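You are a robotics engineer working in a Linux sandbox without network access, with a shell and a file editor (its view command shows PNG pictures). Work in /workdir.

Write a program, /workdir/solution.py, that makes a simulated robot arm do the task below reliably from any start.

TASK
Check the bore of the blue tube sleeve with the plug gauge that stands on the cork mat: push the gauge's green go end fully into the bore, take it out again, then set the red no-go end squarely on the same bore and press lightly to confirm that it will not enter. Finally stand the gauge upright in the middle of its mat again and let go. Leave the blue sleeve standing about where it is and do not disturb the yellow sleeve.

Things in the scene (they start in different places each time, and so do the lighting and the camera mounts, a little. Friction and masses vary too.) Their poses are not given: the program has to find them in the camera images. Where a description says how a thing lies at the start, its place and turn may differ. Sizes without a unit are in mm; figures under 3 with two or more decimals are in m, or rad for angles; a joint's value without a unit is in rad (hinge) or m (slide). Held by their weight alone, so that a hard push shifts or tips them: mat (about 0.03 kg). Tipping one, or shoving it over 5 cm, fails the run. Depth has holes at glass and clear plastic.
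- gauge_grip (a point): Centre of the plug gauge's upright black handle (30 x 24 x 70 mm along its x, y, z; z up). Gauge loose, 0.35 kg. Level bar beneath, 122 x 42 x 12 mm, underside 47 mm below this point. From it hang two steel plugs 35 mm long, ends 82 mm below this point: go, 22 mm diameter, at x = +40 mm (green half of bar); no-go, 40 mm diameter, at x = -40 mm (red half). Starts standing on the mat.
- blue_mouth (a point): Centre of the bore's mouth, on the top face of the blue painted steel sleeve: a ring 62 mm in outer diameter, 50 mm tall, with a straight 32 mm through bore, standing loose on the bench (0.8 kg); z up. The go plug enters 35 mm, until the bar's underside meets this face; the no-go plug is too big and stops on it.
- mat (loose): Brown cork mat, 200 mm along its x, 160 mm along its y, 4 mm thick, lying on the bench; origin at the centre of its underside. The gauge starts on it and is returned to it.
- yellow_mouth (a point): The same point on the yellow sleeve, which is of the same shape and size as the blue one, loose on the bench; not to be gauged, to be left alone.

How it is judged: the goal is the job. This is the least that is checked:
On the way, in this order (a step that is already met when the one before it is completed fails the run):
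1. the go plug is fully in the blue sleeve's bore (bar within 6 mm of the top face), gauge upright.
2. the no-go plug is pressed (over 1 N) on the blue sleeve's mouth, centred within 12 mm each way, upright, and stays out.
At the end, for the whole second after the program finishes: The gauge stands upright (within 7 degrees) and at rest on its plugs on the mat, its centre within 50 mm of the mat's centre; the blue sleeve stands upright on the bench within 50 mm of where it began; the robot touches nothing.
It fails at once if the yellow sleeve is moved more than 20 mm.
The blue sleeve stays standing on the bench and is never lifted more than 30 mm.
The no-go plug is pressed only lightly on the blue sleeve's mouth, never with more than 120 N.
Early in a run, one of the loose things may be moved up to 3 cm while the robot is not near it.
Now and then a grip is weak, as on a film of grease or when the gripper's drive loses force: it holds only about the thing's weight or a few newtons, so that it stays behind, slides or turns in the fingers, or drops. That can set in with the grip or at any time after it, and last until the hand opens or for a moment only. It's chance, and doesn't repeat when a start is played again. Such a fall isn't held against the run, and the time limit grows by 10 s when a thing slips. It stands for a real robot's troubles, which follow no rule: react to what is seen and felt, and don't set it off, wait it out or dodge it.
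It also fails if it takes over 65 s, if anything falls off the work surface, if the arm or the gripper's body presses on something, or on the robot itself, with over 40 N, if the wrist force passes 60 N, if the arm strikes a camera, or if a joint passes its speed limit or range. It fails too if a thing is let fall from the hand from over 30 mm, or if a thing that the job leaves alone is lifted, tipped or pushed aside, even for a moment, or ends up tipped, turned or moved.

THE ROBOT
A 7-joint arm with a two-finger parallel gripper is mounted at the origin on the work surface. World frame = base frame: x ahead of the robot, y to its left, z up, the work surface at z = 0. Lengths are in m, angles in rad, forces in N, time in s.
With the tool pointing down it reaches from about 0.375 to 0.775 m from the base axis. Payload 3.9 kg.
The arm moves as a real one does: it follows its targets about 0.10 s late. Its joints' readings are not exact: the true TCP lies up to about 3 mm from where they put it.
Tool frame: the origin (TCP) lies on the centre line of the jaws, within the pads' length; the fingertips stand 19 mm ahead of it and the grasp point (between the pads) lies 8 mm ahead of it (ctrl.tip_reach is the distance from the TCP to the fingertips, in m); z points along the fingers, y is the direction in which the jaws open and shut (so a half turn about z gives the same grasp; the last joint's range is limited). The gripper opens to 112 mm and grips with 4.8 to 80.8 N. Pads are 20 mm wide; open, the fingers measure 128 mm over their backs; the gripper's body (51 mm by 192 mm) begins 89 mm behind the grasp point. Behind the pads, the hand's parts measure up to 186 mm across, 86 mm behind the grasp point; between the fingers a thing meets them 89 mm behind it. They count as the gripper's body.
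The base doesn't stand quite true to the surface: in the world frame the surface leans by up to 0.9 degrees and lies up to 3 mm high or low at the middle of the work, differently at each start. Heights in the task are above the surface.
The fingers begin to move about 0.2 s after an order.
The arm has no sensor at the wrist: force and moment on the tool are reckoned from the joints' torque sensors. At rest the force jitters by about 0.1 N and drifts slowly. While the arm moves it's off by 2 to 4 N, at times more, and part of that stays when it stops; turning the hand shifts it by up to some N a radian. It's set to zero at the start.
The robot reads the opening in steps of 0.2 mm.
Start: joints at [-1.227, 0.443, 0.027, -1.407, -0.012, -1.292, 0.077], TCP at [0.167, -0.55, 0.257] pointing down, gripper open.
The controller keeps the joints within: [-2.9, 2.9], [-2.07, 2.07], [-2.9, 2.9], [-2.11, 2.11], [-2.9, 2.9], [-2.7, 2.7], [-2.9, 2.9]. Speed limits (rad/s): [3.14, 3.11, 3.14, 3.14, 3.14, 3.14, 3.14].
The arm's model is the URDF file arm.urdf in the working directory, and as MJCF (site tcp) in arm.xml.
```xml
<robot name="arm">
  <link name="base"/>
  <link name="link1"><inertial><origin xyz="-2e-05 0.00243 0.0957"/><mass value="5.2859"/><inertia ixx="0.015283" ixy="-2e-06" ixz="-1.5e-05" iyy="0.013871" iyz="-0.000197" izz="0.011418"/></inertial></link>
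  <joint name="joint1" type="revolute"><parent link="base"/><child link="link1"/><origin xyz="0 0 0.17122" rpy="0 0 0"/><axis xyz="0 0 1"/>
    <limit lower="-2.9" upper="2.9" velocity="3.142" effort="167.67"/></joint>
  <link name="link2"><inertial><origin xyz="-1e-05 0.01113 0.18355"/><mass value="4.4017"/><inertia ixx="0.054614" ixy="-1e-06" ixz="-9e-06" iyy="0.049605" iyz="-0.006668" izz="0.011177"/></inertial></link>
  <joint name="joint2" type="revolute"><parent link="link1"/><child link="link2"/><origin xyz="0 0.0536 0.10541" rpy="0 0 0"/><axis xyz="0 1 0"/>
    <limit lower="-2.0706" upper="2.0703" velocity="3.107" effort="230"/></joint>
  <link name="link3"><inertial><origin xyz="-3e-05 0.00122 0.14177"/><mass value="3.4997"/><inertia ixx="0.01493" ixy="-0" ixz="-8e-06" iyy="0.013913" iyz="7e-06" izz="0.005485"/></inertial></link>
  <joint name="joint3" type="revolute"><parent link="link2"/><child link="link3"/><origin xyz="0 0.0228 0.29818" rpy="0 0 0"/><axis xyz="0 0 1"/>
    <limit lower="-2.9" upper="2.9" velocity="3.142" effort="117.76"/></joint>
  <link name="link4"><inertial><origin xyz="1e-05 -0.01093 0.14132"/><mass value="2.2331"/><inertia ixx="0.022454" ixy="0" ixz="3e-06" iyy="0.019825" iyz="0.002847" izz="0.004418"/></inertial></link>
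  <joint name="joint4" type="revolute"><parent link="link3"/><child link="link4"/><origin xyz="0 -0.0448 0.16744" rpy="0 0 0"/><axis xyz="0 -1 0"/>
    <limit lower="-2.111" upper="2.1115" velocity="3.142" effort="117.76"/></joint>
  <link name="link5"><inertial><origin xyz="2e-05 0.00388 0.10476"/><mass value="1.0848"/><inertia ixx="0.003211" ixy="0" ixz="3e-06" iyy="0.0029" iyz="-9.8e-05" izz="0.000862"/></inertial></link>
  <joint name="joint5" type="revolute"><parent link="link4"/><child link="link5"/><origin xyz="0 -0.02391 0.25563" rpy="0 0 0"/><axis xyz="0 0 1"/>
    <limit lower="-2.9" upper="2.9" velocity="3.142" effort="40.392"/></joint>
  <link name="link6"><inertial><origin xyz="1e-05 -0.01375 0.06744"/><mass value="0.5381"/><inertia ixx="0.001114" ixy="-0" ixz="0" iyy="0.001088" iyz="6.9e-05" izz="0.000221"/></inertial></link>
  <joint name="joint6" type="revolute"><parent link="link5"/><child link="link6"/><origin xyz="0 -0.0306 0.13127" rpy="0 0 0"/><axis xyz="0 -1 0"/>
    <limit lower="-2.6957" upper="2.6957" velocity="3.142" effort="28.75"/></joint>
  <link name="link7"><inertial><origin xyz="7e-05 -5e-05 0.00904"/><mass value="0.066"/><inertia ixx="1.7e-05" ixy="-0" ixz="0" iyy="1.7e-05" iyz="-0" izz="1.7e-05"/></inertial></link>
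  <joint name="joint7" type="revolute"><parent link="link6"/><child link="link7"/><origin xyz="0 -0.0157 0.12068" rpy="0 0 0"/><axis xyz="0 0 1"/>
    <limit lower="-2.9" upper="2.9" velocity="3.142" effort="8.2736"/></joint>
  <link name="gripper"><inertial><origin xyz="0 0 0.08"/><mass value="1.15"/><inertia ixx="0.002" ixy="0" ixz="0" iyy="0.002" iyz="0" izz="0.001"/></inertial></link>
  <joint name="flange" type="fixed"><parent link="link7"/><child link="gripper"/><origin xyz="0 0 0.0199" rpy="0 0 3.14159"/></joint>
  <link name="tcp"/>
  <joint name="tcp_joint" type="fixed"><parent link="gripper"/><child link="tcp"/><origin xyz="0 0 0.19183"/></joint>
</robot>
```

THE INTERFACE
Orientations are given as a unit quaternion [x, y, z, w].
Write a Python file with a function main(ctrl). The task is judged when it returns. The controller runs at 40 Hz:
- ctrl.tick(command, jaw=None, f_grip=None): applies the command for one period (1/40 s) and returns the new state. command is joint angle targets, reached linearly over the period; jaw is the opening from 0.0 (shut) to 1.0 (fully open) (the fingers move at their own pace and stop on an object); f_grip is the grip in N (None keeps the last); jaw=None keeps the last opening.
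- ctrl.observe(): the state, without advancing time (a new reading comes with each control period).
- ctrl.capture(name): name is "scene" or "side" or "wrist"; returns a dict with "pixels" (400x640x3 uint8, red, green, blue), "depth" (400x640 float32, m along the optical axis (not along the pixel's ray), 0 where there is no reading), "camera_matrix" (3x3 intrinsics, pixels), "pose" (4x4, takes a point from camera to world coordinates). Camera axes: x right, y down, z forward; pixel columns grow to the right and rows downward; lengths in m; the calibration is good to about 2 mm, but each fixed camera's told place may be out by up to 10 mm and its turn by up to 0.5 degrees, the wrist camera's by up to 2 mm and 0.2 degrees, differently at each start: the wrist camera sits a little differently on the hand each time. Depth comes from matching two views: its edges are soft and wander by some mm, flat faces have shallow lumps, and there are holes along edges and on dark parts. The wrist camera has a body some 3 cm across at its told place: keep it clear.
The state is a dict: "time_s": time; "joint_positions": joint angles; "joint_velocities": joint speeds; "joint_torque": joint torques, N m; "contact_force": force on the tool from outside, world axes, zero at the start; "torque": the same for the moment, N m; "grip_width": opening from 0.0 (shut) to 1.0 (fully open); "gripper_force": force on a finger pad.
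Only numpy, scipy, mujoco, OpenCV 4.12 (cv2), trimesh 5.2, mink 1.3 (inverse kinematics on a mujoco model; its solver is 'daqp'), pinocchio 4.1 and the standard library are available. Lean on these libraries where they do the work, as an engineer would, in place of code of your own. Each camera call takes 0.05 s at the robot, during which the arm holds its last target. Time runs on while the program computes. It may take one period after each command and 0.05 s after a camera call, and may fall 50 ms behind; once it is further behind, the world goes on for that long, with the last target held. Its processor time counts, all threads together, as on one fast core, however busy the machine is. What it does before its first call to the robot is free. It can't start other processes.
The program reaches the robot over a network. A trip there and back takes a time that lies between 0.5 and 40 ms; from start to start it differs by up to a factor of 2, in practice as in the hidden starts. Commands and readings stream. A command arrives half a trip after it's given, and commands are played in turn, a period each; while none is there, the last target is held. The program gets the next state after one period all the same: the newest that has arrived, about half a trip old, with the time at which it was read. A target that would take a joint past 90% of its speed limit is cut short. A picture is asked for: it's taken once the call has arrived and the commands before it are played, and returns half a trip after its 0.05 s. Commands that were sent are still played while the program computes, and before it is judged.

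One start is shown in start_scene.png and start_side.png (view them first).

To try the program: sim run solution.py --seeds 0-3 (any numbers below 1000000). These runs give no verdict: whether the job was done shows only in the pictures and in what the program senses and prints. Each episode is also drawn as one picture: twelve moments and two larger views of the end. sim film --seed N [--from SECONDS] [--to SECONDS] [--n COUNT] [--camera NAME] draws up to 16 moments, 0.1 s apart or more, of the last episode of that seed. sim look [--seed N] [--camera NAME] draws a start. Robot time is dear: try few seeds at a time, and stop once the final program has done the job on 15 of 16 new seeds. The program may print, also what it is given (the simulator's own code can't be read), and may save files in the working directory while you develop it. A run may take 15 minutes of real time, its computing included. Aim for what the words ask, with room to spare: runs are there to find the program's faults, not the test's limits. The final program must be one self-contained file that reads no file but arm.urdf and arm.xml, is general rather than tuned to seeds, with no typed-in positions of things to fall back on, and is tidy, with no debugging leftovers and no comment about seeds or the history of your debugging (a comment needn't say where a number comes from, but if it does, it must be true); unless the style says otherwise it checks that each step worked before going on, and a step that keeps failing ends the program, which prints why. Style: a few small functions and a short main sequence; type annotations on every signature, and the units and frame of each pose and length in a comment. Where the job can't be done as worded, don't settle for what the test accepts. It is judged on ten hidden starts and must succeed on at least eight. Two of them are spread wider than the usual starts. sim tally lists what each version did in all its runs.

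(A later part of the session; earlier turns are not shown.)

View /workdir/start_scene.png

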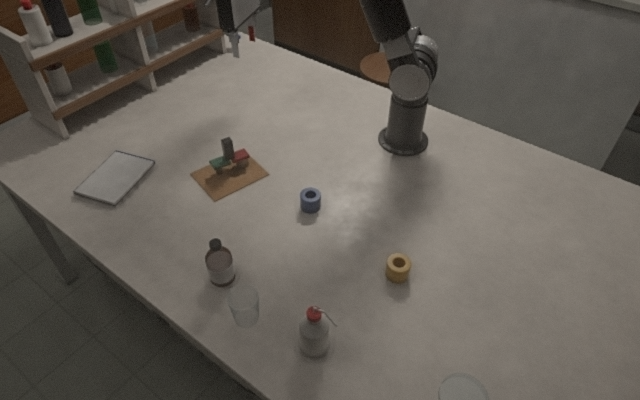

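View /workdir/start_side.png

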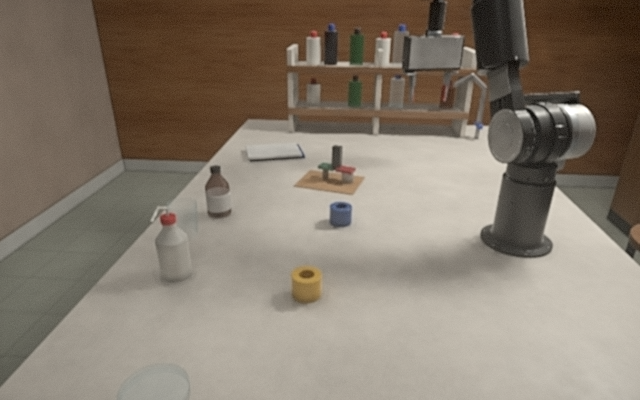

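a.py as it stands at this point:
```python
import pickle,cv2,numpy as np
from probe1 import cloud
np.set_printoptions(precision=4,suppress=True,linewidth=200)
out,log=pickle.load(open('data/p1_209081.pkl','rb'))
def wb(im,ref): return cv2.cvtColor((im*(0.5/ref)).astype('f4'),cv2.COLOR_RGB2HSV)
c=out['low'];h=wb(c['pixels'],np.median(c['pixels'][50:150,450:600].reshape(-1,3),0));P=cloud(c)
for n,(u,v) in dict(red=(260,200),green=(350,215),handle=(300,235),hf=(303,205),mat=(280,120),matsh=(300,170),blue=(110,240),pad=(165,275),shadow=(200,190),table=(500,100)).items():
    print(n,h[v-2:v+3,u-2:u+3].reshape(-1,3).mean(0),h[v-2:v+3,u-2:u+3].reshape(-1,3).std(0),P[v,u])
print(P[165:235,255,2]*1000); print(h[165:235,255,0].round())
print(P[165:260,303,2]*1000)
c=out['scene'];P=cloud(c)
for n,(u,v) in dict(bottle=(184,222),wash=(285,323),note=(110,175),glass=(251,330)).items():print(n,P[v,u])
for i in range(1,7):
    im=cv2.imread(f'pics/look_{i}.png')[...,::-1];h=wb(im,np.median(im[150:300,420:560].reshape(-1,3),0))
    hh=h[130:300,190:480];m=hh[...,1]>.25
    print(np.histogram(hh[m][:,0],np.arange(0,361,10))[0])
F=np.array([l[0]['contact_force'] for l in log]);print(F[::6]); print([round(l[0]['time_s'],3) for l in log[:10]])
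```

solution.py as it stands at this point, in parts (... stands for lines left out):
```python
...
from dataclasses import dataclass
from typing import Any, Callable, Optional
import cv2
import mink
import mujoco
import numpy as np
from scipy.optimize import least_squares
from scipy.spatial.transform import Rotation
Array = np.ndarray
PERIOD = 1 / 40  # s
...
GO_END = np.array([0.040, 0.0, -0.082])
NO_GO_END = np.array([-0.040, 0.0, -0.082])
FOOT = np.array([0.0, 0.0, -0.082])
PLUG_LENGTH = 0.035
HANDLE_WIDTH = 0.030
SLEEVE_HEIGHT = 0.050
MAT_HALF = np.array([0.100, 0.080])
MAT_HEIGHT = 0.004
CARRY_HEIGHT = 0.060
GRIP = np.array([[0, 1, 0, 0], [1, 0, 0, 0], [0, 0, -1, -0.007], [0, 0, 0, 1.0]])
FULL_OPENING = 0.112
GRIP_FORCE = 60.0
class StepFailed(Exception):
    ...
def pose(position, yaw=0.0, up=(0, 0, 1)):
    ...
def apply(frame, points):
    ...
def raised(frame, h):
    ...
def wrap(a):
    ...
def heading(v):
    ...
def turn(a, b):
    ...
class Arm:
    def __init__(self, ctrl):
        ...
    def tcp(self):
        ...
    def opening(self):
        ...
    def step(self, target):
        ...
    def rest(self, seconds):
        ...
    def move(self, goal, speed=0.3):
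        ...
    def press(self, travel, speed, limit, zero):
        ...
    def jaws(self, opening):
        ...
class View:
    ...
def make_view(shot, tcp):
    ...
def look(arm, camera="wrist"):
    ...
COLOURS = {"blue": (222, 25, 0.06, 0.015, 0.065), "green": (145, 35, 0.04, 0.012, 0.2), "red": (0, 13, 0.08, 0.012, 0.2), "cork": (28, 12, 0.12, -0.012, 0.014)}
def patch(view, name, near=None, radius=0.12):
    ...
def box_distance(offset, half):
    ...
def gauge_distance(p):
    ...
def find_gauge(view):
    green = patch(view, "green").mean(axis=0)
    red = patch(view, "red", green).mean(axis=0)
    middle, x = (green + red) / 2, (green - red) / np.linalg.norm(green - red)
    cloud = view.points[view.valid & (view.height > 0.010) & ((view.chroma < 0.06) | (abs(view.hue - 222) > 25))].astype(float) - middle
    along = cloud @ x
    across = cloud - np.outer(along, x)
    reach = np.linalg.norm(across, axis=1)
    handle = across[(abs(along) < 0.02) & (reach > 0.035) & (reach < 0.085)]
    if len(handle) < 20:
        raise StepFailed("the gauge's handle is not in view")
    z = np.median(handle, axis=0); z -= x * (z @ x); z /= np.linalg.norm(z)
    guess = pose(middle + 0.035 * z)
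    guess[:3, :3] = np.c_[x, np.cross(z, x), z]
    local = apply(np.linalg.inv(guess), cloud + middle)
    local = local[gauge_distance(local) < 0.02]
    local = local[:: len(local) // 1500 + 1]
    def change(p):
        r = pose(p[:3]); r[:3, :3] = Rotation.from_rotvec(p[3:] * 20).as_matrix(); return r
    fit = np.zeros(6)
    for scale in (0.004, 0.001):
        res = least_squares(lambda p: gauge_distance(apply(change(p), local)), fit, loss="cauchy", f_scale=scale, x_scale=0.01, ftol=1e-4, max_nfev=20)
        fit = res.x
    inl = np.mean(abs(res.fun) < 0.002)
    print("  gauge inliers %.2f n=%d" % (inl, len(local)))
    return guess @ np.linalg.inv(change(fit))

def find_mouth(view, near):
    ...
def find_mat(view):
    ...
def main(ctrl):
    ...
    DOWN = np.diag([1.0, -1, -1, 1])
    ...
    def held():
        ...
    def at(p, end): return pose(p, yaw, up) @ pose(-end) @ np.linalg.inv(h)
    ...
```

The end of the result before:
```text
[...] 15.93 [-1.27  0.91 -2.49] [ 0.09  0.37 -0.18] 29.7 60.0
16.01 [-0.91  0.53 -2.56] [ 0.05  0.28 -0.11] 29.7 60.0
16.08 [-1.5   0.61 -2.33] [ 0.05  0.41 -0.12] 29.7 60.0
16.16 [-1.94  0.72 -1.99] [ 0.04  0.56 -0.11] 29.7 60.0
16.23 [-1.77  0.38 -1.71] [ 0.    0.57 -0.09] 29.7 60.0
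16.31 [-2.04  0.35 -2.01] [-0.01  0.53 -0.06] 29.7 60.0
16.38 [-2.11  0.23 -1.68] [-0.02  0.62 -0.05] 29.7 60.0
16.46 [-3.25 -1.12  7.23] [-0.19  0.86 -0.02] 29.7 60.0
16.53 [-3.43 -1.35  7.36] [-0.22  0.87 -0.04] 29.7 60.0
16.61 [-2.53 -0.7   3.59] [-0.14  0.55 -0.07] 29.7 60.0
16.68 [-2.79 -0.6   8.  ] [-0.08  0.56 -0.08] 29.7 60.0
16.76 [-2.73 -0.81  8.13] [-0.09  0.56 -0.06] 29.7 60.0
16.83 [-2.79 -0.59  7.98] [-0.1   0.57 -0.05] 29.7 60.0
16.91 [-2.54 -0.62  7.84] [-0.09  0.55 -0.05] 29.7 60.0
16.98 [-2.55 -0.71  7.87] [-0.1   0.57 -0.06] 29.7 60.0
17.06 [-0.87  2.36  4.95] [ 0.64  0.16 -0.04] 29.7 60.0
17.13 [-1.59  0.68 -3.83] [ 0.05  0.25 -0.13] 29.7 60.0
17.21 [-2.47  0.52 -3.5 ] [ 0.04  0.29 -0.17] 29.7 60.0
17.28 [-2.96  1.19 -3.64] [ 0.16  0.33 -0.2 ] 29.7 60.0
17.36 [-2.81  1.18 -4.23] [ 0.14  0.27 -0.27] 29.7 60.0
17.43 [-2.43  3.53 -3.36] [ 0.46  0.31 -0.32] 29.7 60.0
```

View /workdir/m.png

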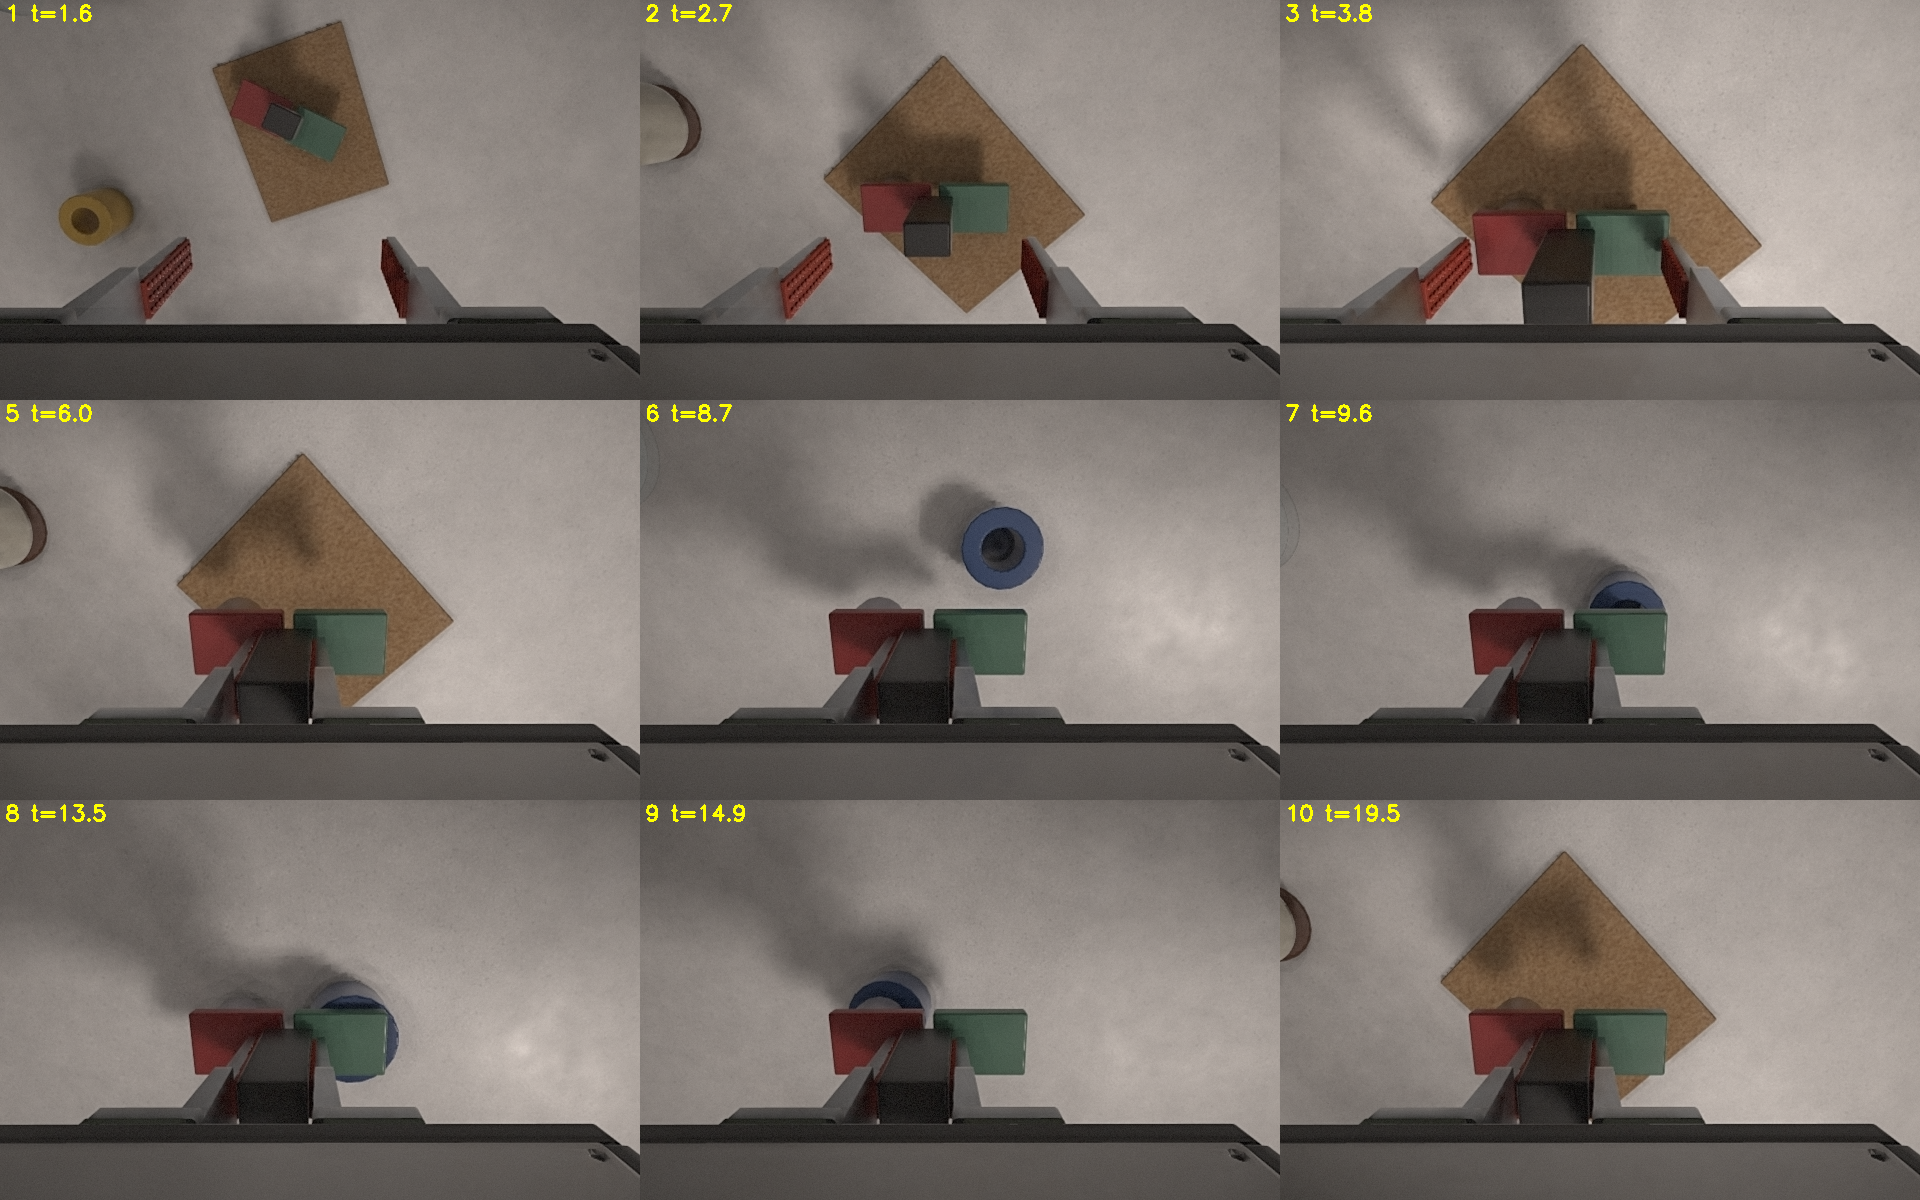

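```bash
cd /workdir; cat > solution.py <<'E'
"""Check the blue sleeve's bore with the go / no-go plug gauge, then put the gauge back.

Units are m, rad, N and s. Unless a comment names another frame, points are in the world
frame and a pose is the 4x4 matrix from a body's own frame to the world frame.
"""
from dataclasses import dataclass
from typing import Any, Callable, Optional

import cv2
import mink
import mujoco
import numpy as np
from numpy.linalg import inv, norm
from numpy.typing import ArrayLike
from scipy.optimize import least_squares
from scipy.spatial import cKDTree
from scipy.spatial.transform import Rotation

Array = np.ndarray

# Gauge frame, m: origin at the handle's centre, x towards the go plug, z up.
GO_END = np.array([0.040, 0.0, -0.082])
NO_GO_END = np.array([-0.040, 0.0, -0.082])
FOOT = np.array([0.0, 0.0, -0.082])
# Pose of the tool in the gauge frame, m: low on the handle, jaws closing along the bar,
# so that the pads take the moment of a press on either plug.
GRIP = np.array([[0, 1, 0, 0], [1, 0, 0, 0], [0, 0, -1, -0.007], [0, 0, 0, 1.0]])

PLUG_LENGTH, HANDLE_WIDTH, SLEEVE_HEIGHT = 0.035, 0.030, 0.050  # m
CARRY_HEIGHT = 0.062  # m, plug ends above the bench
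STAND_OFF = 0.115  # m, from the bore's axis to the centre of a gauge that is clear of the sleeve
FULL_OPENING, READY_OPENING = 0.112, 0.070  # m, between the pads
FIRM_GRIP, LIGHT_GRIP, PRESS_FORCE, CRASH_FORCE = 45.0, 4.8, 7.0, 35.0  # N
PERIOD = 1 / 40  # s
TRIES = 4

# Hue and its tolerance (degrees), least chroma (the bench's brightness is 1), and the
# lowest and highest place above the bench (m).
COLOURS = {
    "blue": (222, 25, 0.06, 0.022, 0.065),
    "green": (145, 35, 0.04, 0.010, 0.200),
    "red": (0, 13, 0.08, 0.010, 0.200),
    "cork": (28, 12, 0.12, -0.012, 0.014),
}


class StepFailed(Exception):
    """A check did not pass; the message says which."""


# ---------------------------------------------------------------- geometry

def pose(position: ArrayLike = (0, 0, 0), rotvec: ArrayLike = (0, 0, 0)) -> Array:
    """Pose from a position (m) and a rotation vector (rad)."""
    result = np.eye(4)
    result[:3, :3], result[:3, 3] = Rotation.from_rotvec(rotvec).as_matrix(), position
    return result


def apply(frame: Array, points: Array) -> Array:
    """Points (m) given in `frame`, taken to the frame that `frame` is given in."""
    return points @ frame[:3, :3].T + frame[:3, 3]


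def heading(vector: Array) -> float:
    """Direction of a vector about the world's z, rad."""
    return float(np.arctan2(vector[1], vector[0]))


def turn(start: Array, goal: Array) -> Array:
    """Rotation vector (rad) from one pose's orientation to another's."""
    return Rotation.from_matrix(goal[:3, :3] @ start[:3, :3].T).as_rotvec()


def curve(start: Array, goal: Array, bulge: Array, share: Any) -> Array:
    """Point(s) at `share` (0..1) of a parabola whose middle lies `bulge` off its chord, m."""
    return start + share * (goal - start) + 4 * share * (1 - share) * bulge


def box_distance(offsets: Array, half_size: ArrayLike) -> Array:
    """Signed distance (m) to a box, of points given from its centre along its axes."""
    excess = np.abs(offsets) - half_size
    return norm(np.maximum(excess, 0), axis=1) + np.minimum(excess.max(axis=1), 0)


def gauge_distance(points: Array) -> Array:
    """Signed distance (m) to the gauge's surface, of points in the gauge frame."""
    parts = [box_distance(points, (0.015, 0.012, 0.035)),
             box_distance(points - (0, 0, -0.041), (0.061, 0.021, 0.006))]
    for end, radius in ((GO_END, 0.011), (NO_GO_END, 0.020)):
        offsets = points - end - (0, 0, PLUG_LENGTH / 2)
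        section = np.c_[norm(offsets[:, :2], axis=1), offsets[:, 2]]
        parts.append(box_distance(section, (radius, PLUG_LENGTH / 2)))
    return np.min(parts, axis=0)


# ---------------------------------------------------------------- motion

class Arm:
    """Cartesian motion of the TCP; `target` is the pose last commanded."""

    def __init__(self, ctrl: Any) -> None:
        model = mujoco.MjModel.from_xml_path("arm.xml")
        model.jnt_range *= 0.985
        self.config, self.limits = mink.Configuration(model), [mink.ConfigurationLimit(model)]
        self.reach_task = mink.FrameTask("tcp", "site", position_cost=1.0, orientation_cost=0.5)
        self.elbow_task = mink.PostureTask(model, np.array([0, 0, 0.05, 0, 0, 0, 0]))
        self.elbow_task.set_target(np.zeros(7))
        self.ctrl, self.state = ctrl, ctrl.observe()
        self.joints = np.array(self.state["joint_positions"])
        self.target = self.tcp(self.joints)

    def tcp(self, joints: Array) -> Array:
        """Pose of the TCP at the given joint angles (rad)."""
        self.config.update(joints)
        return self.config.get_transform_frame_to_world("tcp", "site").as_matrix()

    def twist(self, goal: Array) -> float:
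        """Size of the last joint's angle (rad) after moving to a downward TCP pose."""
        swing = heading(goal[:3, 3]) - heading(self.target[:3, 3])
        return abs(self.joints[6] + swing - turn(self.target, goal)[2])

    def on_handle(self) -> bool:
        """Whether the opening is that of the gauge's handle."""
        return abs(self.state["grip_width"] * FULL_OPENING - HANDLE_WIDTH) < 0.005

    def step(self, target: Array) -> None:
        """Command a TCP pose for one period."""
        self.config.update(self.joints)
        self.reach_task.set_target(mink.SE3.from_matrix(target))
        for _ in range(2):
            change = mink.solve_ik(self.config, [self.reach_task, self.elbow_task], 1.0, "daqp",
                                   damping=1e-5, limits=self.limits)
            self.config.integrate_inplace(change, 1.0)
        if norm(self.reach_task.compute_error(self.config)[:3]) > 0.004:
            raise StepFailed(f"{target[:3, 3].round(3)} is out of reach")
        self.joints, self.target = self.config.q.copy(), target
        self.state = self.ctrl.tick(self.joints)

    def rest(self, seconds: float) -> None:
        """Hold the present target."""
        for _ in range(round(seconds / PERIOD)):
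            self.state = self.ctrl.tick(self.joints)

    def move(self, goal: Array, speed: float = 0.35, bulge: ArrayLike = (0, 0, 0),
             loaded: bool = False) -> None:
        """Move smoothly to a TCP pose at a mean `speed` (m/s) or less, `bulge` (m) off the
        straight line. Brakes and fails on a collision or, if `loaded`, on a failing grip."""
        start, bulge, spin = self.target, np.array(bulge), turn(self.target, goal)
        length = np.hypot(norm(goal[:3, 3] - start[:3, 3]), 2.3 * norm(bulge))
        seconds = max(length / speed, 2.0 * np.sqrt(length), norm(spin), 0.2)
        clock, pace, trouble = 0.0, 1.0, ""
        while clock < 1 and pace > 0:
            clock = min(1.0, clock + pace * PERIOD / seconds)
            share = clock**3 * (10 - 15 * clock + 6 * clock**2)
            target = pose(rotvec=share * spin) @ start
            target[:3, 3] = curve(start[:3, 3], goal[:3, 3], bulge, share)
            self.step(target)
            if norm(self.state["contact_force"]) > CRASH_FORCE and clock * seconds > 0.3:
                raise StepFailed("the hand ran into something")
            if loaded and not (self.on_handle() and self.state["gripper_force"] > FIRM_GRIP / 3):
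                trouble = "the grip gave way"
            pace -= PERIOD / 0.2 if trouble else 0
        if trouble:
            raise StepFailed(trouble)

    def press(self, gap: float) -> float:
        """Go down onto something expected `gap` (m) below, slowly for the last part.
        Returns the upward force gained (N), which stays small if nothing was met."""
        free = self.state["contact_force"][2]
        while gap > -0.005 and self.state["contact_force"][2] - free < PRESS_FORCE:
            advance = PERIOD * np.clip(4 * (gap - 0.002), 0.008, 0.030)
            self.step(pose((0, 0, -advance)) @ self.target)
            gap -= advance
        self.rest(0.3)
        return float(self.state["contact_force"][2] - free)

    def jaws(self, opening: float, force: float = FIRM_GRIP) -> None:
        """Order an opening (m) and a grip (N), and wait until the fingers have stopped."""
        self.state = self.ctrl.tick(self.joints, jaw=opening / FULL_OPENING, f_grip=force)
        self.rest(0.3)
        for _ in range(25):
            before = self.state["grip_width"]
            self.rest(0.075)
            if abs(self.state["grip_width"] - before) < 0.004:
                break


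# ---------------------------------------------------------------- vision

@dataclass
class View:
    """One picture: a row of values for each pixel that shows the work area."""
    mask: Array  # which pixels of the picture these are
    points: Array  # m
    height: Array  # m above the bench
    hue: Array  # degrees, with the bench as white
    chroma: Array  # share of the bench's brightness
    bench: Array  # the bench is the plane z = bench . (x, y, 1), m
    tcp: Array  # pose of the TCP when the picture was taken

    def above_bench(self, point: Array, height: float) -> Array:
        """The point `height` (m) above the bench at the x and y of `point`."""
        return np.r_[point[:2], self.bench @ (point[0], point[1], 1) + height]

    def upright(self, point: Array, yaw: float) -> Array:
        """Pose at `point` (m) with its z square to the bench and its x at `yaw` (rad)."""
        return pose(point, (self.bench[1], -self.bench[0], 0)) @ pose(rotvec=(0, 0, yaw))


def look(arm: Arm, camera: str = "wrist") -> View:
    """Take a picture at rest, leave out the hand, and find the bench's plane and colour."""
    arm.rest(0.15)
    shot = arm.ctrl.capture(camera)
    tcp = arm.tcp(arm.ctrl.observe()["joint_positions"])
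    points = apply(shot["pose"], cv2.depthTo3d(shot["depth"], shot["camera_matrix"])
                   if False else backproject(shot))
    x, y, z = apply(inv(tcp), points).transpose(2, 0, 1)  # tool frame, m
    between_pads = (abs(y) < 0.0135) & (z > -0.06)
    hand = (z < 0.022) & (abs(x) < 0.021 - 0.3 * z) & (abs(y) < 0.11) & ~between_pads
    radius = np.hypot(points[..., 0], points[..., 1])
    mask = ((shot["depth"] > 0) & (points[..., 0] > 0.1) & (radius > 0.22) & (radius < 0.92)
            & (cv2.dilate(hand.astype(np.uint8), np.ones((5, 5))) == 0))
    points, colours = points[mask], cv2.blur(shot["pixels"], (3, 3))[mask]
    low = abs(points[:, 2]) < 0.03
    balanced = (colours / np.median(colours[low][::20], axis=0)).astype(np.float32)
    hue, saturation, value = cv2.cvtColor(balanced[None], cv2.COLOR_RGB2HSV)[0].T
    bare = points[low & (saturation * value < 0.06)][::40]
    bench = least_squares(lambda p: bare[:, :2] @ p[:2] + p[2] - bare[:, 2], np.zeros(3),
                          loss="cauchy", f_scale=0.002).x
    height = points[:, 2] - points[:, :2] @ bench[:2] - bench[2]
    return View(mask, points, height, hue, saturation * value, bench, tcp)


def patch(view: View, colour: str, near: Optional[Array] = None, radius: float = 0.12) -> Array:
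    """Points (m) of the largest patch of a colour, within `radius` (m) of `near` if given."""
    hue, tolerance, chroma, low, high = COLOURS[colour]
    match = ((abs((view.hue - hue + 180) % 360 - 180) < tolerance) & (view.chroma > chroma)
             & (view.height > low) & (view.height < high))
    if near is not None:
        match[match] = norm(view.points[match, :2] - near[:2], axis=1) < radius
    if match.sum() < 30:
        raise StepFailed(f"nothing {colour} is in view")
    image = np.zeros(view.mask.shape, np.uint8)
    image[view.mask] = match
    labels = cv2.connectedComponents(image)[1][view.mask]
    return view.points[labels == np.bincount(labels[match]).argmax()]


def guess_gauge(view: View, near: Array) -> Array:
    """Rough pose of the gauge, from the bar's two colours and the side its handle is on."""
    green = patch(view, "green", near, 0.3).mean(axis=0)
    red = patch(view, "red", green).mean(axis=0)
    middle, x = (green + red) / 2, (green - red) / norm(green - red)
    dull = view.points[(view.height > 0.010) & (view.chroma < 0.2)] - middle
    across = dull - np.outer(dull @ x, x)
    handle = across[(abs(dull @ x) < 0.018) & (abs(norm(across, axis=1) - 0.06) < 0.025)]
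    if len(handle) < 20:
        raise StepFailed("the gauge's handle is not in view")
    y = np.cross(np.median(handle, axis=0), x)
    y /= norm(y)
    z = np.cross(x, y)
    # The camera sees the bar's top face or, when the gauge lies on its side, its upper edge.
    return np.r_[np.c_[x, y, z, middle + 0.035 * z - 0.021 * y[2] * y], [[0, 0, 0, 1]]]


def find_gauge(view: View, near: Array) -> Array:
    """Pose of the gauge, held or loose, by fitting its shape to the points about `near`."""
    guess = guess_gauge(view, near)
    not_blue = (view.chroma < 0.06) | (abs(view.hue - COLOURS["blue"][0]) > COLOURS["blue"][1])
    points = apply(inv(guess), view.points[(view.height > 0.010) & not_blue])  # guess's frame
    points = points[gauge_distance(points) < 0.02]
    points = points[::len(points) // 1500 + 1]
    change = np.zeros(6)
    for scale in (0.004, 0.001):
        fit = least_squares(lambda p: gauge_distance(apply(pose(p[:3], p[3:]), points)), change,
                            loss="cauchy", f_scale=scale, x_scale=[0.01] * 3 + [0.2] * 3,
                            ftol=1e-4, max_nfev=25)
        change = fit.x
    if np.mean(abs(fit.fun) < 0.003) < 0.55:
        raise StepFailed("what is in view does not have the gauge's shape")
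    return guess @ inv(pose(change[:3], change[3:]))


def find_mouth(view: View, near: Array) -> Array:
    """Centre (m) of the blue sleeve's mouth, by fitting a circle to its top face."""
    rough = patch(view, "blue", near).mean(axis=0)
    top = view.points[abs(view.height - SLEEVE_HEIGHT) < 0.004]
    top = top[norm(top[:, :2] - rough[:2], axis=1) < 0.055]
    if len(top) < 300:
        raise StepFailed("the blue sleeve's top face is not in view")
    fit = least_squares(lambda centre: norm(top[:, :2] - centre, axis=1) - 0.0235, near[:2],
                        loss="soft_l1", f_scale=0.008)
    return np.r_[fit.x, np.median(top[:, 2])]


def find_mat(view: View, guess: Optional[Array] = None) -> Array:
    """The mat's centre x, y (m) and yaw (rad): its outline must hold all the cork in view and
    no bare bench. With a `guess` in the same form, part of the mat is enough."""
    cork = patch(view, "cork", guess, 0.2)[::5, :2]
    if guess is None:
        centre, size, degrees = cv2.minAreaRect(cork.astype(np.float32))
        guess = np.r_[centre, np.radians(degrees + 90 * (size[0] < size[1]))]
    bare = view.points[(abs(view.height) < 0.006) & (view.chroma < 0.06)][::5, :2]
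    bare = bare[norm(bare - guess[:2], axis=1) < 0.17]

    def misfit(mat: Array) -> Array:
        axes = pose(rotvec=(0, 0, mat[2]))[:2, :2]
        outside = box_distance((np.r_[cork, bare] - mat[:2]) @ axes, (0.100, 0.080))
        return np.r_[outside[:len(cork)].clip(min=0), outside[len(cork):].clip(max=0)]

    return least_squares(misfit, guess, loss="soft_l1", f_scale=0.005, x_scale=(1, 1, 10),
                         ftol=1e-3, max_nfev=15).x


# ---------------------------------------------------------------- handling the gauge

@dataclass
class Job:
    """The arm and what was last seen."""
    arm: Arm
    view: View
    mat: Array  # centre x, y (m) and yaw (rad)
    mouth: Array  # centre of the blue sleeve's mouth, m
    clutter: cKDTree  # x, y (m) of all else that stands on the bench
    gauge: Array  # pose
    in_hand: Optional[Array] = None  # pose of the gauge in the tool frame when it was gripped


def survey(arm: Arm) -> Job:
    """Find everything roughly with the scene camera."""
    view = look(arm, "scene")
    mat, blue = find_mat(view), patch(view, "blue").mean(axis=0)
    standing = view.points[(view.height > 0.03) & (view.height < 0.2)]
    tallest = standing[norm(standing[:, :2] - mat[:2], axis=1) < 0.1]
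    gauge = np.median(tallest, axis=0) if len(tallest) else mat
    others = standing[(norm(standing[:, :2] - gauge[:2], axis=1) > 0.085)
                      & (norm(standing[:, :2] - blue[:2], axis=1) > 0.06)]
    job = Job(arm, view, mat, blue, cKDTree(others[:, :2]), view.upright(gauge, 0))
    look_down(job, heading(mat))
    return job


def look_down(job: Job, yaw: float) -> None:
    """Look from high above where the gauge was last, the tool's x at `yaw` (rad)."""
    place = job.gauge[:3, 3]
    above = job.view.upright(job.view.above_bench(place, 0.25), yaw)
    job.arm.move(above @ pose((-0.03, 0, 0), (np.pi, 0, 0)))
    job.view = look(job.arm)
    job.gauge = find_gauge(job.view, place)


def see_held(job: Job) -> Array:
    """Look at the gauge in the hand and return its pose in the tool frame."""
    job.view = look(job.arm)
    job.gauge = find_gauge(job.view, job.view.tcp[:3, 3])
    return inv(job.view.tcp) @ job.gauge


def check_held(job: Job) -> None:
    """Fail if the gauge has moved in the fingers since it was gripped."""
    held = see_held(job)
    slide, swing = norm(held[:3, 3] - job.in_hand[:3, 3]), norm(turn(job.in_hand, held))
    if slide > 0.004 or swing > 0.05:
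        raise StepFailed(f"the gauge slid {slide:.3f} m and turned {swing:.2f} rad in the hand")


def tool_for(job: Job, part: Array, point: Array, yaw: float) -> Array:
    """TCP pose that puts `part` (gauge frame, m) of the held gauge on `point` (m), the gauge
    upright and its bar at `yaw` (rad)."""
    return job.view.upright(point, yaw) @ pose(-part) @ inv(job.gauge) @ job.view.tcp


def clearance(job: Job) -> float:
    """Height (m) of the lower plug's end above the bench."""
    ends = apply(job.gauge, np.array([GO_END, NO_GO_END]))
    return min(end[2] - job.view.above_bench(end, 0)[2] for end in ends)


def tilt(job: Job) -> float:
    """Angle (rad) between the gauge's z and the bench's normal."""
    return float(np.arccos(min(1, job.gauge[:3, 2] @ job.view.upright(FOOT, 0)[:3, 2])))


def handier(arm: Arm, tool: Array) -> Array:
    """A TCP pose or its half turn about z, whichever suits the wrist better."""
    return min(tool, tool @ pose(rotvec=(0, 0, np.pi)),
               key=lambda goal: arm.twist(goal) + norm(turn(arm.target, goal)))


def grasp(job: Job, tool_on: Callable[[Array], Array], force: float) -> None:
    """Close the jaws with `force` (N) at the TCP pose `tool_on(pose of the gauge)`."""
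    arm = job.arm
    for _ in range(TRIES):
        aim = job.gauge[:3, 3]
        arm.move(handier(arm, tool_on(job.gauge)) @ pose((0, 0, -0.08)))
        job.view = look(arm)
        job.gauge = find_gauge(job.view, aim)
        if norm(job.gauge[:3, 3] - aim) < 0.008:
            break
    arm.move(handier(arm, tool_on(job.gauge)), speed=0.1)
    arm.jaws(0.0, force)
    if not arm.on_handle():
        raise StepFailed("the jaws did not close on the handle")


def stand_up(job: Job) -> None:
    """Raise a gauge that lies on its side: pinch the handle's end lightly, so that it pivots
    in the pads, and lead it in an arc about the plugs' ends."""
    pinch = np.array([0, 0, 0.024])  # gauge frame, m
    grasp(job, lambda gauge: job.view.upright(apply(gauge, pinch), heading(gauge[:, 0]))
          @ pose((0, 0, 0.018)) @ GRIP, LIGHT_GRIP)
    side = np.sign(job.gauge[2, 1])
    pivot = apply(job.gauge, FOOT - (0, 0.016 * side, 0))
    spin = turn(job.gauge, job.view.upright(pivot, heading(job.gauge[:, 0])))
    lever = apply(job.gauge, pinch) - pivot
    half, whole = (Rotation.from_rotvec(share * spin).apply(lever) - lever for share in (0.5, 1))
    job.arm.move(pose(whole - (0, 0, 0.004)) @ job.arm.target, speed=0.07, bulge=half - whole / 2)
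    job.gauge = pose(pivot, spin) @ pose(-pivot) @ job.gauge
    let_go(job)


def pick_up(job: Job) -> None:
    """Grip the gauge where it was last seen and note how it sits in the hand."""
    if abs(job.gauge[2, 1]) > 0.7:
        stand_up(job)
    if tilt(job) > 0.9:
        raise StepFailed("the gauge lies so that its handle cannot be gripped from above")
    grasp(job, lambda gauge: gauge @ GRIP, FIRM_GRIP)
    job.in_hand = see_held(job)


def let_go(job: Job) -> None:
    """Open the jaws, back off along the fingers and find the gauge again from above."""
    arm, job.in_hand = job.arm, None
    arm.jaws(READY_OPENING)
    arm.move(arm.target @ pose((0, 0, -0.07)))
    look_down(job, heading(arm.target[:, 0]))


def inch(job: Job, shift: Array) -> None:
    """Shift the held gauge (m) in short hops, looking after each that it has not slipped."""
    hops = int(norm(shift) / 0.042) + 1
    for _ in range(hops):
        job.arm.move(pose(shift / hops) @ job.arm.target, loaded=True)
        check_held(job)


def lift(job: Job) -> None:
    """Raise the held gauge straight up to carrying height."""
    inch(job, np.array([0, 0, CARRY_HEIGHT - clearance(job)]))


def way_off_sleeve(job: Job) -> Array:
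    """Shift (m) along the bar that takes the gauge clear of the blue sleeve without passing
    the go plug over the bore; zero if it is clear already."""
    yaw = heading(job.gauge[:, 0])
    along, across, _ = apply(inv(job.view.upright(apply(job.gauge, FOOT), yaw)), job.mouth)
    if abs(across) > 0.065 or abs(along) > STAND_OFF - 0.015:
        return np.zeros(3)
    shift = along + (-STAND_OFF if along > GO_END[0] - 0.008 else STAND_OFF)
    return shift * job.view.upright(FOOT, yaw)[:3, 0]


def crowding(job: Job, points: Array) -> Array:
    """How far (m) each point is within 0.1 m of clutter, or outside the arm's easy reach."""
    off_reach = abs(norm(points[..., :2], axis=-1) - 0.575) - 0.175
    return np.maximum(0.1 - job.clutter.query(points[..., :2])[0], off_reach).clip(min=0)


def carry(job: Job, place: Array, yaw: float) -> None:
    """Carry the gauge to above `place` (m), bar at `yaw` (rad). It clears the sleeves, but
    goes round them all the same, since it would strike them if it slid down."""
    goal = tool_for(job, FOOT, job.view.above_bench(place, CARRY_HEIGHT), yaw)
    start, end = job.arm.target[:3, 3], goal[:3, 3]
    sideways = np.cross(end - start, (0, 0, 1)) / max(norm(end - start), 0.1)

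    def cost(offset: float) -> float:
        path = curve(start, end, offset * sideways, np.linspace(0, 1, 25)[:, None])
        near_blue = (0.12 - norm(path[:, :2] - job.mouth[:2], axis=1)).clip(min=0)
        return abs(offset) + 1000 * np.mean(crowding(job, path)**2 + near_blue**2 / 2)

    offset = min(np.linspace(-0.2, 0.2, 21), key=cost)
    job.arm.move(goal, speed=0.2, bulge=offset * sideways, loaded=True)
    check_held(job)


def set_down(job: Job) -> None:
    """After a failed step, lower a gauge that is still in the fingers to where it can stand:
    into the bore if the go plug is in it, or else onto the bench beside the sleeve."""
    arm = job.arm
    see_held(job)
    go_offset = apply(job.gauge, GO_END) - job.mouth
    if norm(go_offset[:2]) < 0.010 and go_offset[2] < -0.003:
        arm.press(go_offset[2] + PLUG_LENGTH)
        return
    if clearance(job) > SLEEVE_HEIGHT - 0.005 and way_off_sleeve(job).any():
        arm.move(pose(way_off_sleeve(job) + (0, 0, 0.002)) @ arm.target, speed=0.07)
        see_held(job)
    if 0.05 < tilt(job) < 0.6 and arm.on_handle():
        foot = apply(job.gauge, FOOT) + (0, 0, 0.003)
        arm.move(tool_for(job, FOOT, foot, heading(job.gauge[:, 0])))
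        see_held(job)
    if arm.on_handle():
        arm.press(clearance(job))


# ---------------------------------------------------------------- the job

def choose_approach(job: Job, plug: Array) -> tuple[Array, float]:
    """Place (m) and yaw (rad) from which to slide `plug` (gauge frame, m) along the bar over
    the bore, with free bench on both sides of the sleeve."""
    def place(yaw: float) -> Array:
        return apply(job.view.upright(job.mouth, yaw), np.array([-STAND_OFF * np.sign(plug[0]), 0, 0]))

    def cost(yaw: float) -> float:
        lane = apply(job.view.upright(job.mouth, yaw), np.linspace(-0.15, 0.15, 9)[:, None] * (1, 0, 0))
        overwound = job.arm.twist(tool_for(job, FOOT, place(yaw), yaw)) > 2.3
        return (100 * overwound + 50 * crowding(job, lane).max()
                + 5 * norm(place(yaw) - job.gauge[:3, 3]) + 0.3 * abs(yaw - now))

    now = heading(job.gauge[:, 0])
    best = min(now + np.linspace(-2.6, 2.6, 27), key=cost)
    return place(best), best


def offer(job: Job, plug: Array, depth: float) -> tuple[Array, float]:
    """Centre `plug` (its end in the gauge frame, m) over the bore and press it down, expecting
    it to go in by `depth` (m). Returns its end's offset from the mouth (m) and the force (N)."""
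    lift(job)
    if not way_off_sleeve(job).any() or tilt(job) > 0.3:
        carry(job, *choose_approach(job, plug))
    yaw, hover = heading(job.gauge[:, 0]), CARRY_HEIGHT - SLEEVE_HEIGHT
    for _ in range(8):
        job.mouth = find_mouth(job.view, job.mouth)
        shift = job.mouth + (0, 0, hover) - apply(job.gauge, plug)
        if norm(shift) < 0.002 and tilt(job) < 0.03:
            break
        hop = apply(job.gauge, plug) + shift / (int(norm(shift) / 0.042) + 1)
        job.arm.move(tool_for(job, plug, hop, yaw), loaded=True)
        check_held(job)
    else:
        raise StepFailed("the plug could not be centred over the bore")
    force = job.arm.press(depth - shift[2] + hover)
    see_held(job)
    return apply(job.gauge, plug) - job.mouth, force


def check_go(job: Job) -> None:
    """Push the go plug into the bore until the bar meets the sleeve."""
    offset, force = offer(job, GO_END, PLUG_LENGTH)
    report = f"the go plug went in {-offset[2]:.4f} m with {force:.0f} N"
    if abs(offset[2] + PLUG_LENGTH) > 0.0025 or norm(offset[:2]) > 0.008 or tilt(job) > 0.06:
        raise StepFailed(f"{report}, and is not seated")
    print(report)


def check_no_go(job: Job) -> None:
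    """Press the no-go plug lightly on the mouth and see that it stays out."""
    offset, force = offer(job, NO_GO_END, 0.0)
    report = f"the no-go plug stopped {offset[2]:.4f} m above the mouth with {force:.0f} N"
    if abs(offset[2]) > 0.003 or norm(offset[:2]) > 0.006 or tilt(job) > 0.06 or force < 5:
        raise StepFailed(f"{report}, which is not a square press on it")
    print(report)


def put_back(job: Job) -> None:
    """Stand the gauge in the middle of its mat, let go and see that it stands there."""
    lift(job)
    if way_off_sleeve(job).any():
        inch(job, way_off_sleeve(job))
    now = heading(job.gauge[:, 0])
    yaw = next(now + change for change in (0, 0.8, -0.8, 1.6, -1.6)
               if job.arm.twist(tool_for(job, FOOT, job.mat, now + change)) < 2.4)
    carry(job, job.mat, yaw)
    job.mat = find_mat(job.view, job.mat)
    job.arm.move(tool_for(job, FOOT, job.view.above_bench(job.mat, 0.035), yaw), loaded=True)
    check_held(job)
    job.arm.press(clearance(job) - 0.004)
    let_go(job)
    miss = norm(job.gauge[:2, 3] - find_mat(job.view, job.mat)[:2])
    report = f"the gauge stands {miss:.3f} m from the mat's centre, tilted {tilt(job):.3f} rad"
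    if miss > 0.02 or tilt(job) > 0.07:
        raise StepFailed(report)
    print(report)


def recover(job: Job) -> None:
    """Get the hand empty and the gauge in view, ready for a fresh grip."""
    if job.in_hand is not None:
        try:
            if job.arm.on_handle():
                set_down(job)
        except StepFailed as why:
            print(f"while setting the gauge down: {why}")
        job.gauge = pose(job.arm.target[:3, 3])
    let_go(job)


def persist(job: Job, step: Callable[[Job], None]) -> None:
    """Do a step with the gauge in hand, recovering and trying again if it fails."""
    for attempt in range(TRIES):
        try:
            if attempt:
                recover(job)
            if job.in_hand is None:
                pick_up(job)
            return step(job)
        except StepFailed as why:
            print(f"{step.__name__} at {job.arm.state['time_s']:.1f} s: {why}")
    recover(job)
    raise StepFailed(f"{step.__name__} failed {TRIES} times")


def main(ctrl: Any) -> None:
    try:
        job = survey(Arm(ctrl))
        for step in (check_go, check_no_go, put_back):
            persist(job, step)
        print("done: the go plug enters the blue sleeve's bore and the no-go plug does not")
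    except StepFailed as why:
        print(f"stopped: {why}")
E
python - <<'E'
s=open('/workdir/solution.py').read()
s=s.replace('''    points = apply(shot["pose"], cv2.depthTo3d(shot["depth"], shot["camera_matrix"])
                   if False else backproject(shot))
''','''    rows, columns = np.indices(shot["depth"].shape)
    rays = np.dstack([columns, rows, np.ones_like(rows)]) @ inv(shot["camera_matrix"]).T
    points = apply(shot["pose"], rays * shot["depth"][..., None])
''')
open('/workdir/solution.py','w').write(s)
E
cat > off.py <<'E'
import pickle,sys,time,numpy as np,solution as S
np.set_printoptions(precision=4,suppress=True,linewidth=200)
class C:
    def observe(s): return s.st
    def tick(s,*a,**k): return s.st
    def capture(s,n): return s.shot
def views(f):
    shots,log=pickle.load(open(f,'rb'));c=C();c.st=shots[0][2];arm=S.Arm(c)
    for n,c.shot,c.st in shots:
        t=time.process_time();v=S.look(arm,n);yield n,v,c.st,time.process_time()-t
if __name__=='__main__':
  for f in sys.argv[1:]:
    for i,(n,v,st,dt) in enumerate(views(f)):
        t=time.process_time();o=[i,'%.1f'%st['time_s'],'%.3f'%dt,v.bench]
        if n=='scene': mat=S.find_mat(v);b=S.patch(v,'blue').mean(0);print(o,mat,b,time.process_time()-t);continue
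        try:
            g=S.find_gauge(v,v.tcp[:3,3]);h=np.linalg.inv(v.tcp)@g;o+=[h[:3,3]*1000,np.degrees([h[0,2],h[1,2],h[0,0]]).round(1),'%.3f'%(time.process_time()-t)]
        except S.StepFailed as e:o+=[e]
        try:o+=['mouth',S.find_mouth(v,b)]
        except S.StepFailed as e:pass
        try:t=time.process_time();o+=['mat',S.find_mat(v,mat),'%.3f'%(time.process_time()-t)]
        except S.StepFailed as e:pass
        print(*o)
E
OMP_NUM_THREADS=1 python off.py data/r_210760.pkl data/r_210768.pkl
```

```text
[0, '0.1', '0.051', array([ 0.0019,  0.0183, -0.0115])] [ 0.5699 -0.2016  2.7963] [0.5095 0.3094 0.0344] 0.010563219000000013
1 1.8 0.040 [-0.0013  0.0144 -0.0001] [111.2487 -10.3024 178.5276] [  0.7   0.6 -40.2] 0.048 mat [ 0.571  -0.2111  2.8125] 0.033
2 2.9 0.029 [-0.002   0.0138  0.0007] [-0.775   5.3292 65.8144] [ 0.  -0.2  0.7] 0.056 mat [ 0.5715 -0.2123  2.8111] 0.044
3 4.1 0.025 [-0.0021  0.0133  0.0006] [-0.2269 -0.3647 -6.2745] [0.5 0.  0.5] 0.059 mat [ 0.5721 -0.2126  2.8063] 0.053
4 5.5 0.026 [-0.0017  0.0137  0.0004] [ 0.3604 -0.1936 -7.3367] [ 0.4 -0.1  0.1] 0.062 mat [ 0.5722 -0.2124  2.8048] 0.061
5 6.5 0.028 [-0.002   0.0136  0.0006] [ 0.197   0.1219 -7.2833] [ 0.4 -0.1  0.2] 0.058 mat [ 0.5721 -0.2121  2.807 ] 0.051
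6 8.4 0.027 [-0.0033  0.0097  0.0001] [ 0.2941 -0.4802 -7.7324] [ 0.3 -0.1  0.3] 0.058 mouth [0.5083 0.2953 0.051 ] mat [ 0.5618 -0.2202  2.7278] 0.016
7 9.3 0.027 [-0.0031  0.0097  0.0003] [ 0.2735 -0.8633 -7.3439] [ 0.4 -0.   0.3] 0.055 mouth [0.5095 0.2956 0.0514]
8 13.3 0.026 [-0.0028  0.0098  0.    ] [ 0.3541  0.3902 -7.3677] [0.7 0.  0.4] 0.050 mouth [0.5113 0.2983 0.0516]
9 14.7 0.026 [-0.0028  0.0093  0.0001] [ 0.3498  0.0079 -7.8997] [ 0.2 -0.1  0.3] 0.049 mouth [0.5094 0.2974 0.0514]
10 19.1 0.025 [-0.0019  0.0138  0.0005] [ 0.3301 -0.2902 -7.5474] [ 0.4 -0.1  0.4] 0.051 mat [ 0.5717 -0.2125  2.8093] 0.059
11 23.1 0.026 [-0.0017  0.0141  0.0005] [ 1.3714  1.3175 88.2146] [ 0.8 -0.2 -0. ] 0.045 mat [ 0.5713 -0.2124  2.8099] 0.050
[0, '0.1', '0.025', array([-0.0067,  0.0023,  0.0046])] [ 0.5226 -0.2343  3.0243] [0.4084 0.3921 0.0438] 0.011485310999999943
1 1.6 0.030 [-0.0143  0.0101  0.0105] [ 72.0931 -15.7622 173.6352] [  0.9   0.  -25.6] 0.051 mat [ 0.5105 -0.231   3.0401] 0.030
2 2.7 0.028 [-0.0134  0.0088  0.0102] [ 3.1158 -1.1464 65.9529] [-0.2  0.2 -0.2] 0.044 mat [ 0.5105 -0.232   3.0371] 0.056
3 3.8 0.023 [-0.0134  0.0085  0.0103] [ 0.6566  2.2499 -6.3411] [ 0.4 -0.1  0.2] 0.057 mat [ 0.5105 -0.2328  3.038 ] 0.080
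4 5.1 0.026 [-0.0132  0.0081  0.0101] [ 1.1456  0.1828 -7.3343] [ 0.2  0.  -0. ] 0.051 mat [ 0.5107 -0.2327  3.0393] 0.074
5 6.0 0.024 [-0.0133  0.0087  0.0102] [ 1.118  -0.432  -7.0996] [ 0.3  0.  -0.2] 0.050 mat [ 0.5105 -0.2325  3.0383] 0.051
6 8.7 0.026 [-0.0138  0.0026  0.0088] [ 1.2675  0.5582 -7.3231] [ 0.2 -0.   0. ] 0.056 mouth [0.3971 0.3904 0.0542]
7 9.6 0.026 [-0.014   0.0031  0.0087] [ 1.2659 -0.1243 -7.1467] [ 0.3 -0.   0.2] 0.056 mouth [0.3977 0.3896 0.054 ]
8 13.5 0.026 [-0.014   0.003   0.0088] [ 1.1766  0.5991 -7.3227] [ 0.1 -0.2  0.1] 0.048 mouth [0.3974 0.387  0.0545]
9 14.9 0.026 [-0.0144  0.0032  0.0086] [ 1.3441  0.2049 -7.4643] [ 0.3 -0.  -0.1] 0.048 mouth [0.398  0.3889 0.0541]
10 19.5 0.024 [-0.0133  0.0087  0.0102] [ 0.9675  0.2062 -7.4183] [0.2 0.  0.1] 0.065 mat [ 0.5105 -0.2324  3.0365] 0.058
11 23.4 0.026 [-0.0133  0.0093  0.0104] [ 3.2118 -1.8491 88.5974] [0.2 0.2 0.8] 0.044 mat [ 0.5107 -0.2316  3.0368] 0.044
```

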